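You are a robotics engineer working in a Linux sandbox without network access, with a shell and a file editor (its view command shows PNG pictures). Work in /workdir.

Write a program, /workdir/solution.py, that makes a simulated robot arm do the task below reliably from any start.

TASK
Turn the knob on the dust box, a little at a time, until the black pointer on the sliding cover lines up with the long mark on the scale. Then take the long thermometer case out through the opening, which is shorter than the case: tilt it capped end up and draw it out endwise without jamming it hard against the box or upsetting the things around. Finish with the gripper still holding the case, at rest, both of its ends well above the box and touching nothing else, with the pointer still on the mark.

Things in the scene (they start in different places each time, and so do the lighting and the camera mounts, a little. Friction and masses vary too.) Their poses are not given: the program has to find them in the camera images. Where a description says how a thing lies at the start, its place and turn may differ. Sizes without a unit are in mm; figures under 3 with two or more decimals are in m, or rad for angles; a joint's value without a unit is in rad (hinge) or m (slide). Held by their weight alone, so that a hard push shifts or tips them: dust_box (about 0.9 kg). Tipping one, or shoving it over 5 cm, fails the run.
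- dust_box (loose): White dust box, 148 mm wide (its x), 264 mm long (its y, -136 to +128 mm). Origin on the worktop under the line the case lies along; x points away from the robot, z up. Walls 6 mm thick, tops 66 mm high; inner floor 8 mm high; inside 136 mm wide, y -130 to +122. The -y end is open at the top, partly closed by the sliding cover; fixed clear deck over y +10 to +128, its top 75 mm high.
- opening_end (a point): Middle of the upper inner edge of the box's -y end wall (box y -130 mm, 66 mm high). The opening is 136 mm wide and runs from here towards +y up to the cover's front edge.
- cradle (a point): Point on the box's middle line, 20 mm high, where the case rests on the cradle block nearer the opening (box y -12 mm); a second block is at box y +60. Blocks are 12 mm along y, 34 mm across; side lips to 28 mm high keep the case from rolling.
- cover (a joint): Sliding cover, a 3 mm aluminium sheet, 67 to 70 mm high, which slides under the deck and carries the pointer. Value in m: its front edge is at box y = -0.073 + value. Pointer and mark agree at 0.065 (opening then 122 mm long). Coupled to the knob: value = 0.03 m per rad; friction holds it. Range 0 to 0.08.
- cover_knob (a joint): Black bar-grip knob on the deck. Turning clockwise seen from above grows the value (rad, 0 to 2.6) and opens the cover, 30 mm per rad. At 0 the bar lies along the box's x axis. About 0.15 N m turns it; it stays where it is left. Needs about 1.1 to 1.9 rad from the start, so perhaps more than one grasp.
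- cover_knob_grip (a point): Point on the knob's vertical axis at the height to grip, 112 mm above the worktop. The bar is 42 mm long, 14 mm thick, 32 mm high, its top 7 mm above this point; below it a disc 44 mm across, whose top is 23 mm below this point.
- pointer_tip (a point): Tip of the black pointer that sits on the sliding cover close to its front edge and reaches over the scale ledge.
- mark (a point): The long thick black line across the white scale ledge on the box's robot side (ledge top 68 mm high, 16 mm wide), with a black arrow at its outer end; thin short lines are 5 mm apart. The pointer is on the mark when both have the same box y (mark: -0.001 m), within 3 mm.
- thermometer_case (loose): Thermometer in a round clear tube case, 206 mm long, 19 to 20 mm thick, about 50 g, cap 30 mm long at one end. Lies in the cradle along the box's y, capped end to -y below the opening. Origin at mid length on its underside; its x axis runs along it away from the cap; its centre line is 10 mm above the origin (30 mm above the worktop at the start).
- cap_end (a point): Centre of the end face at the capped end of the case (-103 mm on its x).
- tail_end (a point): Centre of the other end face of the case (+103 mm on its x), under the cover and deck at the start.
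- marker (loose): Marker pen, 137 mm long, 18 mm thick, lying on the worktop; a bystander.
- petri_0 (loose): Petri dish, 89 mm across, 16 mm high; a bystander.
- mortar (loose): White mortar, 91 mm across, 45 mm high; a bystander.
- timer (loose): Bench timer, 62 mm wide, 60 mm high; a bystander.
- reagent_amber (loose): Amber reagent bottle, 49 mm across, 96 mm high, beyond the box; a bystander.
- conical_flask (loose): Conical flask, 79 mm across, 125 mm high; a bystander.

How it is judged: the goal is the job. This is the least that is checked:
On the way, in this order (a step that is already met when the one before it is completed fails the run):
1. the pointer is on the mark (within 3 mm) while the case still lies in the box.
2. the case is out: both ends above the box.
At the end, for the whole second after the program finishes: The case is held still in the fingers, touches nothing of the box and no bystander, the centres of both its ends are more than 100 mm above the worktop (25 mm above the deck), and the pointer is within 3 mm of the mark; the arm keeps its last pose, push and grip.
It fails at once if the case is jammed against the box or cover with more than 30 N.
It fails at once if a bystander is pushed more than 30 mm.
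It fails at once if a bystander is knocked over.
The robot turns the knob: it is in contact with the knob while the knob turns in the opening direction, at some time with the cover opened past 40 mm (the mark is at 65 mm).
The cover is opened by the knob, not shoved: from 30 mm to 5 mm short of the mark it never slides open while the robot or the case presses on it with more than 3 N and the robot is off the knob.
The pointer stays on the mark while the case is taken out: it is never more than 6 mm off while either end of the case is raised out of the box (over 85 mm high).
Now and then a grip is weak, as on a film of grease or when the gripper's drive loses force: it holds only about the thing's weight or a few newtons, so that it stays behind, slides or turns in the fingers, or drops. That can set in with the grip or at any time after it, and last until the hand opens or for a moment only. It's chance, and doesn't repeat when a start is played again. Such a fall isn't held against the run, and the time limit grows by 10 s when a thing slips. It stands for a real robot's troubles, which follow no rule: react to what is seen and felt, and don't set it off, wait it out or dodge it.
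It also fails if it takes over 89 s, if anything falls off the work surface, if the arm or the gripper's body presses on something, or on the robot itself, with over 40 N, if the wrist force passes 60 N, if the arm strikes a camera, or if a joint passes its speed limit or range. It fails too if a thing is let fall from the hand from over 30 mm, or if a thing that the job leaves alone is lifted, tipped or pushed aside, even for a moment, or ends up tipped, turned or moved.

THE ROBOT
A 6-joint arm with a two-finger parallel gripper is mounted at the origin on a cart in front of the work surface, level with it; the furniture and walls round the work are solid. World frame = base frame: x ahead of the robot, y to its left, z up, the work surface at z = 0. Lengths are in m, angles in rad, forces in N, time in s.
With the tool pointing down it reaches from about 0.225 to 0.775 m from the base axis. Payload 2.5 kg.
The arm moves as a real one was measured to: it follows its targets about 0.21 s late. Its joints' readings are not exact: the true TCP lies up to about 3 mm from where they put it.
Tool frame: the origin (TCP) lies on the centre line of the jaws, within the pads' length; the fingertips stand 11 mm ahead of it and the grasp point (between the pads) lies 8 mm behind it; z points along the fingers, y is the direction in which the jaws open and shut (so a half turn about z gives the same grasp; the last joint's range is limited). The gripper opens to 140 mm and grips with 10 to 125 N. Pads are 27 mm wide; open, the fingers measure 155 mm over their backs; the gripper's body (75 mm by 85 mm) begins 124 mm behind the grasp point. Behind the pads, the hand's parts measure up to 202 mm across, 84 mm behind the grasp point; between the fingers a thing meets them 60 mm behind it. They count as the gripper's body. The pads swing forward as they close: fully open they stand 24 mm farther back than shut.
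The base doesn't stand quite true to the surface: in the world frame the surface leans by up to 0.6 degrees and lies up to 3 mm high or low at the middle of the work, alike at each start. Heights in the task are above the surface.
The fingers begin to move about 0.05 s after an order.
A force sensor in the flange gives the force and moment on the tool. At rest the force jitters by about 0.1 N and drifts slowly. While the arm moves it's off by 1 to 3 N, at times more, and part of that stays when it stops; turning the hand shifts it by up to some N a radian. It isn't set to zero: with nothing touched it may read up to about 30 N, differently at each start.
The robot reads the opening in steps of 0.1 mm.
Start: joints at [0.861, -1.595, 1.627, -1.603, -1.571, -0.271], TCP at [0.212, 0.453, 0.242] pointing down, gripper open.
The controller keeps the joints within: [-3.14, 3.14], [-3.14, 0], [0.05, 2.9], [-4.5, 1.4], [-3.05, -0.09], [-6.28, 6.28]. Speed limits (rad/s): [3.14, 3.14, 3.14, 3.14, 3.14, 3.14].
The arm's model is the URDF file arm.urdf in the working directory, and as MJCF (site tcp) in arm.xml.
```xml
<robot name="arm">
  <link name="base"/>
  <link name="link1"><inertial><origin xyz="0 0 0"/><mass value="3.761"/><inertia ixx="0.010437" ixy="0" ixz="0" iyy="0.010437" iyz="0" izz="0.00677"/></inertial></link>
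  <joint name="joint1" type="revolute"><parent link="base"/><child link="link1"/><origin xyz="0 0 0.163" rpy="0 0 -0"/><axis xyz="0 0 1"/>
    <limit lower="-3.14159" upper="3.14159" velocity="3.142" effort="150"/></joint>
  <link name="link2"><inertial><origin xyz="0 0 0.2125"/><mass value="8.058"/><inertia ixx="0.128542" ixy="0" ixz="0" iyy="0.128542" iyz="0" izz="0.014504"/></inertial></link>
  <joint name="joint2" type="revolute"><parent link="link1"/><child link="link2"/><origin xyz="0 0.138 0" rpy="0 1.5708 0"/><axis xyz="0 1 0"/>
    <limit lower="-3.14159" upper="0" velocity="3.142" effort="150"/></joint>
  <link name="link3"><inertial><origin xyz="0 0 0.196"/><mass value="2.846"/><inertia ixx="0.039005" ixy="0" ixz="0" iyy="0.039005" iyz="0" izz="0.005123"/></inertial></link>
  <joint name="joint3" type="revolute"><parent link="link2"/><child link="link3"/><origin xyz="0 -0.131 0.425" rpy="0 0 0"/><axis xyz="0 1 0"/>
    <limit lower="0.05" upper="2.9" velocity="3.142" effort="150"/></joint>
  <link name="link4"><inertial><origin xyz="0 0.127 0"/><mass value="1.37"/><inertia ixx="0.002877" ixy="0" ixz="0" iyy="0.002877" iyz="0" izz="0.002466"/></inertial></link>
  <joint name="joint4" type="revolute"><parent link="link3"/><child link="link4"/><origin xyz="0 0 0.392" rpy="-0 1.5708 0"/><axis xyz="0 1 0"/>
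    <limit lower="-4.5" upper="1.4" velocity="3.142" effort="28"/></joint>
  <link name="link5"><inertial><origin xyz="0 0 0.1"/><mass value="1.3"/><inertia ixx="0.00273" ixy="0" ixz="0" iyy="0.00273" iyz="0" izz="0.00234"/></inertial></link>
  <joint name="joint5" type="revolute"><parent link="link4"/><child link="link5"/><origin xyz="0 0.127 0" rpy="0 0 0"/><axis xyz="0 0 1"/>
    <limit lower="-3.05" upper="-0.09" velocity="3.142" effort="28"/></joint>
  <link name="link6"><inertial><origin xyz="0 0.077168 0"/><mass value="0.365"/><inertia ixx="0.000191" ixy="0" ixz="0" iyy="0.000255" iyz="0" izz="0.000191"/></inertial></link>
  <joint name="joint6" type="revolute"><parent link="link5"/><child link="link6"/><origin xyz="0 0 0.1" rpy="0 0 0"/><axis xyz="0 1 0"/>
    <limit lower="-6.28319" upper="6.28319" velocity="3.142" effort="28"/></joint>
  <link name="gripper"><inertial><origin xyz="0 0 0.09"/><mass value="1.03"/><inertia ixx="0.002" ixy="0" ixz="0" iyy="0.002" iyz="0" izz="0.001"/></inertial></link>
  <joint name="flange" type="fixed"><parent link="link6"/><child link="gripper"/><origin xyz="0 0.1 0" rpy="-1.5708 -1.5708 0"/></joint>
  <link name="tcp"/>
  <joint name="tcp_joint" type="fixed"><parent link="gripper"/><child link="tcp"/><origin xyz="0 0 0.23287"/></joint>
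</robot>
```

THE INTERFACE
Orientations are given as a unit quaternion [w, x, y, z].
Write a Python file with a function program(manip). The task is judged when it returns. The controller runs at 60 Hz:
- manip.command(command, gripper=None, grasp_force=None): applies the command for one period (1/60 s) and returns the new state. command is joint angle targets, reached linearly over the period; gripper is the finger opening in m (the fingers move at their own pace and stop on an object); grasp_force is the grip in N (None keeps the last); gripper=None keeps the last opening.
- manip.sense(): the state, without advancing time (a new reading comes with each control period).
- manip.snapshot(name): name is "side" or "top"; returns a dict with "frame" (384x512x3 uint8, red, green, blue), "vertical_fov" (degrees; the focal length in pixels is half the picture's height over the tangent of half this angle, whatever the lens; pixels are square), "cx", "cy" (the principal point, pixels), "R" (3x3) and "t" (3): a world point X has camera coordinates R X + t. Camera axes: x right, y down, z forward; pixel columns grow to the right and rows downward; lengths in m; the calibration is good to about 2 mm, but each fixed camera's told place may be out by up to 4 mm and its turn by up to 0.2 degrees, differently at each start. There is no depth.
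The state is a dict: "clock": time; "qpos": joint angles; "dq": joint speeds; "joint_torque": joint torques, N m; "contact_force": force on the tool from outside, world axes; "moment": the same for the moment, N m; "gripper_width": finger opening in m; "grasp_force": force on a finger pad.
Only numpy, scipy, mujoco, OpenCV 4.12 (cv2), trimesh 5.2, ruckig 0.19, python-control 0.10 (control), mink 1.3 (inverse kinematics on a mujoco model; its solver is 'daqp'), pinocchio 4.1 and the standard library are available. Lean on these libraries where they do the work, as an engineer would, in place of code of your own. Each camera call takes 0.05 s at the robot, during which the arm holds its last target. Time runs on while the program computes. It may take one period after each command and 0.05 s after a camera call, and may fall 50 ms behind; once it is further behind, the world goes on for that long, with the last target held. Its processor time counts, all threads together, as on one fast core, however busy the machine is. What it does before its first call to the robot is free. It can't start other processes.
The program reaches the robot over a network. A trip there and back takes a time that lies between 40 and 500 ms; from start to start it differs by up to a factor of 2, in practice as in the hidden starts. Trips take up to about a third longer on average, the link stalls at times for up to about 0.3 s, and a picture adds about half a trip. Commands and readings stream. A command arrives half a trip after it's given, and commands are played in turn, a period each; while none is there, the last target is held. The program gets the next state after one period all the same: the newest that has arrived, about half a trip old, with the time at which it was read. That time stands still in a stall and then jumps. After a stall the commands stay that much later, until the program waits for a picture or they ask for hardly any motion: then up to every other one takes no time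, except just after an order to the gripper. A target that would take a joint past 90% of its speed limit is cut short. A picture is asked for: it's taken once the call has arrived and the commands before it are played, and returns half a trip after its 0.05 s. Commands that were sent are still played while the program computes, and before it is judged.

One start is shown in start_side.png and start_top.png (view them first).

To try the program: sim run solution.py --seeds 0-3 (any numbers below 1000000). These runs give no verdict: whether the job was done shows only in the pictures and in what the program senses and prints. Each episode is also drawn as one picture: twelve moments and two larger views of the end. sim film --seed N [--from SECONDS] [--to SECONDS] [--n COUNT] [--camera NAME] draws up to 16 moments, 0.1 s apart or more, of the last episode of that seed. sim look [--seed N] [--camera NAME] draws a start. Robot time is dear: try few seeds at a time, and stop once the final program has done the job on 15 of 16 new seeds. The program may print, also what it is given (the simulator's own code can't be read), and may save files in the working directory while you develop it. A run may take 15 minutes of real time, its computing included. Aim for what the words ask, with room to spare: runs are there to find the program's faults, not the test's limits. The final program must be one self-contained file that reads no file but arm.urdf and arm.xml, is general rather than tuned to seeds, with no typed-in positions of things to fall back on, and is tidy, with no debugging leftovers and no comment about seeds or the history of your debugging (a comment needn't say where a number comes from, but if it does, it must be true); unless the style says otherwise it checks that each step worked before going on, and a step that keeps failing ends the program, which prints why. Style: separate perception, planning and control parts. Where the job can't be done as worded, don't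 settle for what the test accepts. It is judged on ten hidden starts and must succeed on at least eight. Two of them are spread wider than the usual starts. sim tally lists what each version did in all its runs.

View /workdir/start_side.png

View /workdir/start_top.png

```bash
cd /workdir; ls -la; cat arm.xml; sim --help; nproc
```

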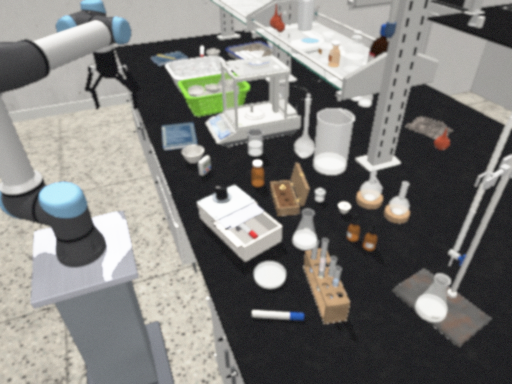

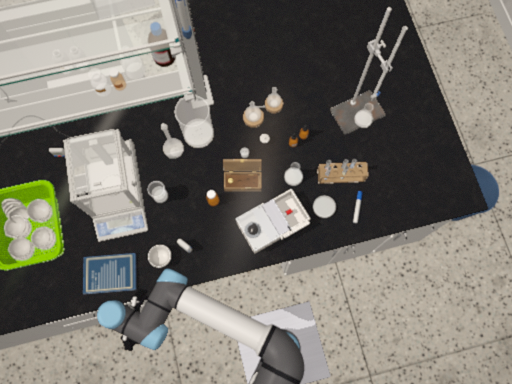

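```text
total 648
drwxr-xr-x  3 agent agent   4096 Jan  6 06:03 .
drwxr-xr-x 23 root  root    4096 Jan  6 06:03 ..
-rw-r--r--  1 agent agent   2854 Jan  1  1970 arm.urdf
-rw-r--r--  1 agent agent   1910 Jan  1  1970 arm.xml
drwxr-xr-x  2 agent agent   4096 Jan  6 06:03 pics
-rw-r--r--  1 agent agent 326691 Jan  1  1970 start_side.png
-rw-r--r--  1 agent agent 313306 Jan  1  1970 start_top.png
<mujoco model="arm">
  <compiler angle="radian" eulerseq="XYZ"/>
  <worldbody>
    <body name="link1" pos="0 0 0.163" euler="0 0 -0">
      <joint name="joint1" axis="0 0 1" range="-3.14159 3.14159" armature="2.92"/>
      <inertial pos="0 0 0" mass="3.761" fullinertia="0.010437 0.010437 0.00677 0 0 0"/>
      <body name="link2" pos="0 0.138 0" euler="0 1.5708 0">
        <joint name="joint2" axis="0 1 0" range="-3.14159 0" armature="2.93"/>
        <inertial pos="0 0 0.2125" mass="8.058" fullinertia="0.128542 0.128542 0.014504 0 0 0"/>
        <body name="link3" pos="0 -0.131 0.425" euler="0 0 0">
          <joint name="joint3" axis="0 1 0" range="0.05 2.9" armature="2.59"/>
          <inertial pos="0 0 0.196" mass="2.846" fullinertia="0.039005 0.039005 0.005123 0 0 0"/>
          <body name="link4" pos="0 0 0.392" euler="-0 1.5708 0">
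            <joint name="joint4" axis="0 1 0" range="-4.5 1.4" armature="0.304"/>
            <inertial pos="0 0.127 0" mass="1.37" fullinertia="0.002877 0.002877 0.002466 0 0 0"/>
            <body name="link5" pos="0 0.127 0" euler="0 0 0">
              <joint name="joint5" axis="0 0 1" range="-3.05 -0.09" armature="0.299"/>
              <inertial pos="0 0 0.1" mass="1.3" fullinertia="0.00273 0.00273 0.00234 0 0 0"/>
              <body name="link6" pos="0 0 0.1" euler="0 0 0">
                <joint name="joint6" axis="0 1 0" range="-6.28319 6.28319" armature="0.292"/>
                <inertial pos="0 0.077168 0" mass="0.365" fullinertia="0.000191 0.000255 0.000191 0 0 0"/>
                <body name="gripper" pos="0 0.1 0" euler="-1.5708 -1.5708 0">
                  <inertial pos="0 0 0.090" mass="1.03" diaginertia="0.002 0.002 0.001"/>
                  <site name="tcp" pos="0 0 0.23287"/>
                </body>
              </body>
            </body>
          </body>
        </body>
      </body>
    </body>
  </worldbody>
</mujoco>usage: sim [-h] {run,look,film,tally} ...

positional arguments:
  {run,look,film,tally}

options:
  -h, --help            show this help message and exit
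4
```

```bash
cd /workdir; for c in run look film tally; do sim $c --help; done; ls pics; python -c "
import cv2
a=cv2.imread('start_side.png');b=cv2.imread('start_top.png');print(a.shape)
A=cv2.resize(a[170:280,185:295],None,fx=8,fy=8,interpolation=cv2.INTER_CUBIC)
B=cv2.resize(b[165:275,220:330],None,fx=8,fy=8,interpolation=cv2.INTER_CUBIC)
cv2.imwrite('z.png',cv2.hconcat([A,B]))"
```

View /workdir/z.png

```text
usage: sim run [-h] [--seeds SEEDS] [--film] program

positional arguments:
  program

options:
  -h, --help     show this help message and exit
  --seeds SEEDS
  --film
usage: sim look [-h] [--seed SEED] [--camera CAMERA]

options:
  -h, --help       show this help message and exit
  --seed SEED
  --camera CAMERA
usage: sim film [-h] [--seed SEED] [--from START] [--to STOP] [--n N]
                [--camera CAMERA]

options:
  -h, --help       show this help message and exit
  --seed SEED
  --from START
  --to STOP
  --n N
  --camera CAMERA
usage: sim tally [-h] [program]

positional arguments:
  program

options:
  -h, --help  show this help message and exit
(384, 512, 3)
```

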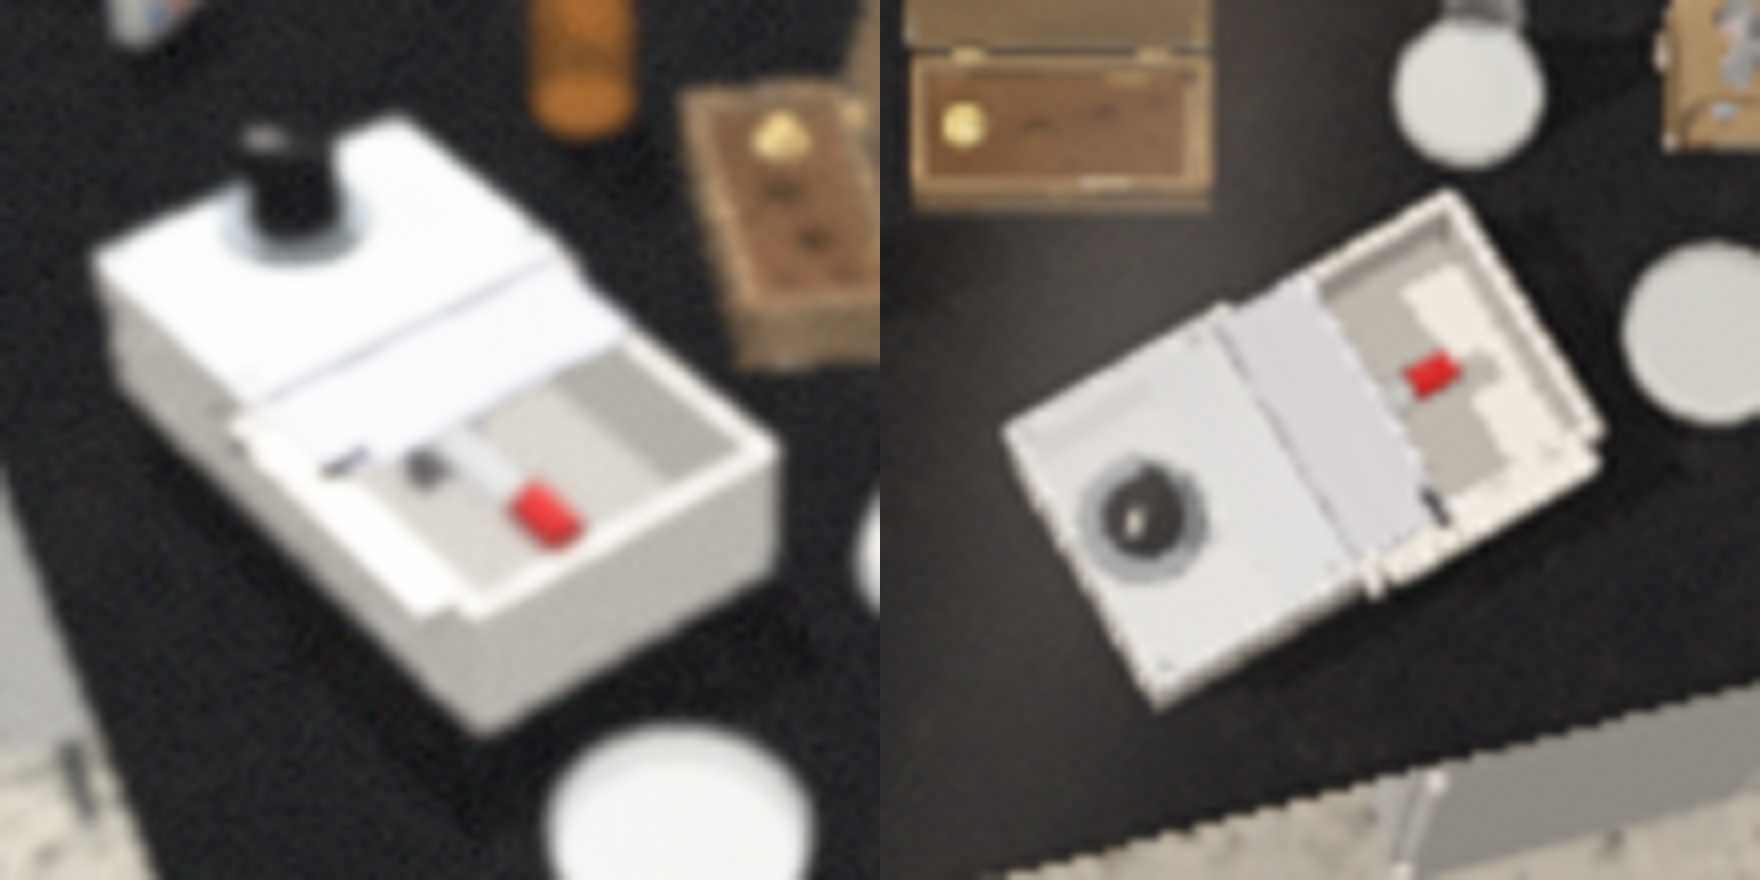

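```bash
cd /workdir; mkdir -p data; cat > grab.py <<'E'
import pickle, os, time, glob
def program(manip):
    s=manip.sense(); print(s)
    d=[]
    for k in range(3):
        for n in ("top","side"):
            d.append((n,manip.snapshot(n))); print(n,manip.sense()["clock"])
    i=len(glob.glob('/workdir/data/g*.pkl'))
    import hashlib
    h=hashlib.md5(d[0][1]['t'].tobytes()).hexdigest()[:6]
    pickle.dump(d,open(f'/workdir/data/g_{h}.pkl','wb'))
    print(h,{k:v for k,v in d[0][1].items() if k!='frame'},{k:v for k,v in d[1][1].items() if k!='frame'})
E
time sim run grab.py --seeds 0-3; ls data pics; sim look --seed 1; sim tally
```

```text
seed 0: ran (3.17 s)
  peaks (forces smoothed over 0.04 s; joint_speed as a share of its limit): {'wrist_N': 0.02, 'joint_speed': 0.0}
  printed:
    {'clock': 0.0, 'qpos': array([ 0.860676, -1.594512,  1.627236, -1.603488, -1.5708  , -0.271344]), 'dq': array([ 0.00140992, -0.00081908, -0.00261129, -0.0010082 , -0.00219964,
            0.00014428]), 'joint_torque': array([-1.64508233e-02, -2.29153719e+01, -2.37008618e+01, -2.64755585e+00,
           -1.76024735e-02,  5.49524229e-03]), 'contact_force': array([  4.48829532,   8.37213823, -14.0071049 ]), 'moment': array([ 0.19722596, -0.25420596, -0.08778505]), 'grasp_force': 0.0, 'gripper_width': 0.139995}
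    top 0.2083
    side 0.5583
    top 0.8417
    side 1.1333
    top 1.475
    side 1.7667
    99f51f {'vertical_fov': 42.87422017143493, 'cx': 261.827359694702, 'cy': 203.85850787155974, 'R': array([[-0.23251159, -0.97258276, -0.00459621],
           [-0.93194517,  0.22414347, -0.28502265],
           [ 0.27823833, -0.06198766, -0.95850976]]), 't': array([0.09686397, 0.57380124, 1.90253133])} {'vertical_fov': 51.59096398389832, 'cx': 251.02550482683537, 'cy': 195.2329770032989, 'R': array([[ 0.92878906, -0.37003113, -0.02068448],
           [-0.23749357, -0.55141248, -0.79971313],
           [ 0.28451307,  0.74767723, -0.60002589]]), 't': array([-0.54384549,  0.172     ,  1.25355762])}
seed 1: ran (3.9 s)
  peaks (forces smoothed over 0.04 s; joint_speed as a share of its limit): {'wrist_N': 0.02, 'joint_speed': 0.0}
  printed:
    {'clock': 0.0, 'qpos': array([ 0.8607  , -1.594488,  1.6272  , -1.603512, -1.570788, -0.271284]), 'dq': array([-3.86639270e-04,  4.47371096e-04, -2.22811871e-03, -3.50666237e-05,
            2.79963115e-03,  2.41112292e-03]), 'joint_torque': array([-1.34583891e-02, -2.29334671e+01, -2.36940320e+01, -2.64550655e+00,
           -2.35369465e-03,  1.28258877e-02]), 'contact_force': array([ 1.17647522, -8.16276271, -3.61681467]), 'moment': array([-0.07742227,  0.04032988, -0.10209796]), 'grasp_force': 0.0, 'gripper_width': 0.139995}
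    top 0.2917
    side 0.7667
    top 1.1917
    side 1.6417
    top 2.0833
    side 2.4833
    a41959 {'vertical_fov': 42.87422017143493, 'cx': 261.827359694702, 'cy': 203.85850787155974, 'R': array([[-0.28755274, -0.95767026, -0.01345737],
           [-0.92108134,  0.28036329, -0.27019547],
           [ 0.26253112, -0.06530011, -0.96271143]]), 't': array([0.10443146, 0.54380324, 1.9073994 ])} {'vertical_fov': 51.59096398389832, 'cx': 251.02550482683537, 'cy': 195.2329770032989, 'R': array([[ 0.93548894, -0.35319438, -0.01068515],
           [-0.22873701, -0.58224214, -0.78017528],
           [ 0.26933219,  0.73228944, -0.62546971]]), 't': array([-0.5507019 ,  0.14588881,  1.26868468])}
seed 2: ran (2.94 s)
  peaks (forces smoothed over 0.04 s; joint_speed as a share of its limit): {'wrist_N': 0.02, 'joint_speed': 0.0}
  printed:
    {'clock': 0.0, 'qpos': array([ 0.860736, -1.594488,  1.627224, -1.6035  , -1.570824, -0.271272]), 'dq': array([-0.00071062, -0.00117467,  0.00164248,  0.00101041,  0.00154079,
           -0.00176603]), 'joint_torque': array([-1.64012505e-02, -2.29456309e+01, -2.37014011e+01, -2.64783095e+00,
           -1.63503442e-02, -9.96462278e-03]), 'contact_force': array([ -0.33785236,  -2.96141128, -12.06878334]), 'moment': array([ 0.11875222,  0.15693093, -0.04051929]), 'grasp_force': 0.0, 'gripper_width': 0.139995}
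    top 0.25
    side 0.525
    top 0.7917
    side 1.0333
    top 1.3083
    side 1.5583
    59f6fb {'vertical_fov': 42.87422017143493, 'cx': 261.827359694702, 'cy': 203.85850787155974, 'R': array([[-0.26028046, -0.96539843, -0.01612319],
           [-0.92579895,  0.25427561, -0.27971454],
           [ 0.27413571, -0.0578774 , -0.95994782]]), 't': array([0.09934678, 0.55954902, 1.93041105])} {'vertical_fov': 51.59096398389832, 'cx': 251.02550482683537, 'cy': 195.2329770032989, 'R': array([[ 0.9345225 , -0.35546716, -0.01762945],
           [-0.22446307, -0.55022452, -0.80428186],
           [ 0.27619563,  0.75557665, -0.59398644]]), 't': array([-0.55314526,  0.19329555,  1.2633889 ])}
seed 3: ran (3.0 s)
  peaks (forces smoothed over 0.04 s; joint_speed as a share of its limit): {'wrist_N': 0.02, 'joint_speed': 0.0}
  printed:
    {'clock': 0.0, 'qpos': array([ 0.860712, -1.594488,  1.6272  , -1.6035  , -1.570764, -0.271296]), 'dq': array([-0.00113846,  0.00128745,  0.0002747 ,  0.00152757, -0.00054663,
           -0.00115593]), 'joint_torque': array([-2.79508289e-02, -2.29660673e+01, -2.37045099e+01, -2.63234946e+00,
           -9.83858911e-03, -2.00340168e-03]), 'contact_force': array([4.00683418, 0.11170792, 0.62384653]), 'moment': array([-0.00161396, -0.05318643, -0.02030693]), 'grasp_force': 0.0, 'gripper_width': 0.139995}
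    top 0.2083
    side 0.5
    top 0.7833
    side 1.05
    top 1.3167
    side 1.6167
    b912bd {'vertical_fov': 42.87422017143493, 'cx': 261.827359694702, 'cy': 203.85850787155974, 'R': array([[-0.23906109, -0.97097713, -0.00729409],
           [-0.93361819,  0.23191448, -0.27308012],
           [ 0.26684616, -0.05847294, -0.96196364]]), 't': array([0.08480482, 0.56108088, 1.92595701])} {'vertical_fov': 51.59096398389832, 'cx': 251.02550482683537, 'cy': 195.2329770032989, 'R': array([[ 0.93872536, -0.34403074,  0.02091772],
           [-0.1922582 , -0.57303587, -0.7966597 ],
           [ 0.28606203,  0.74382306, -0.60406603]]), 't': array([-0.55667281,  0.14669085,  1.26472035])}
4 run
data:
g_59f6fb.pkl
g_99f51f.pkl
g_a41959.pkl
g_b912bd.pkl

pics:
picture: /workdir/pics/look_1.png
version 1, grab.py: 4 runs, on seeds 0-3; peak wrist force 0 N, highest fall 0 mm, largest shift of a thing to be left alone 0 mm
The program as it stands hasn't run.

real	0m22.916s
user	0m0.056s
sys	0m0.016s
```

View /workdir/pics/look_1.png

```bash
cd /workdir; cat > v.py <<'E'
import pickle,glob,cv2,numpy as np
def proj(c,X):
    f=192/np.tan(np.radians(c['vertical_fov'])/2);p=c['R']@X+c['t'];return np.array([f*p[0]/p[2]+c['cx'],f*p[1]/p[2]+c['cy']])
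rows=[]
for fn in sorted(glob.glob('data/g_*.pkl')):
    d=pickle.load(open(fn,'rb'));r=[]
    for n in('top','side'):
        cs=[c for m,c in d if m==n]
        im=np.mean([c['frame'] for c in cs],0).astype(np.uint8)
        print(fn,n,np.std(cs[0]['frame'].astype(float)-cs[1]['frame'])/1.414,-cs[0]['R'].T@cs[0]['t'])
        u,v=proj(cs[0],np.array([.5,0,.05])).astype(int)
        r.append(cv2.resize(im[v-65:v+65,u-65:u+65,::-1],None,fx=4,fy=4,interpolation=cv2.INTER_CUBIC))
    rows.append(cv2.vconcat(r))
cv2.imwrite('z.png',cv2.hconcat(rows))
E
python v.py
```

View /workdir/z.png

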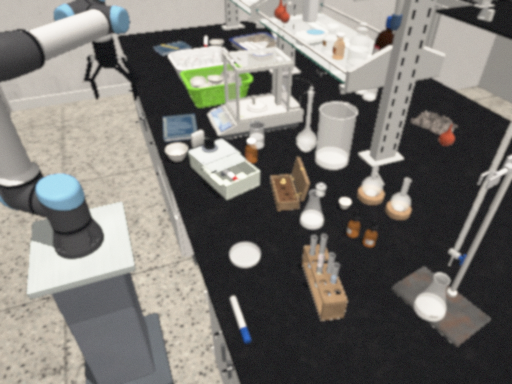

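```text
data/g_59f6fb.pkl top 1.2229892744210265 [0.01469331 0.06535673 2.01120967]
data/g_59f6fb.pkl side 1.9459057505125985 [ 0.21137191 -1.04485618  0.89614834]
data/g_99f51f.pkl top 1.214080338201734 [0.02791616 0.08352789 1.98758641]
data/g_99f51f.pkl side 1.925822350236743 [ 0.18931311 -1.0436533   0.87846853]
data/g_a41959.pkl top 1.234459634785035 [0.03016486 0.07210184 1.98461376]
data/g_a41959.pkl side 2.0525633660384703 [ 0.20684809 -1.0386066   0.90145835]
data/g_b912bd.pkl top 1.2061046104484223 [0.03017462 0.06483713 2.00653922]
data/g_b912bd.pkl side 1.9635680199434427 [ 0.18897693 -1.04818161  0.89248162]
```

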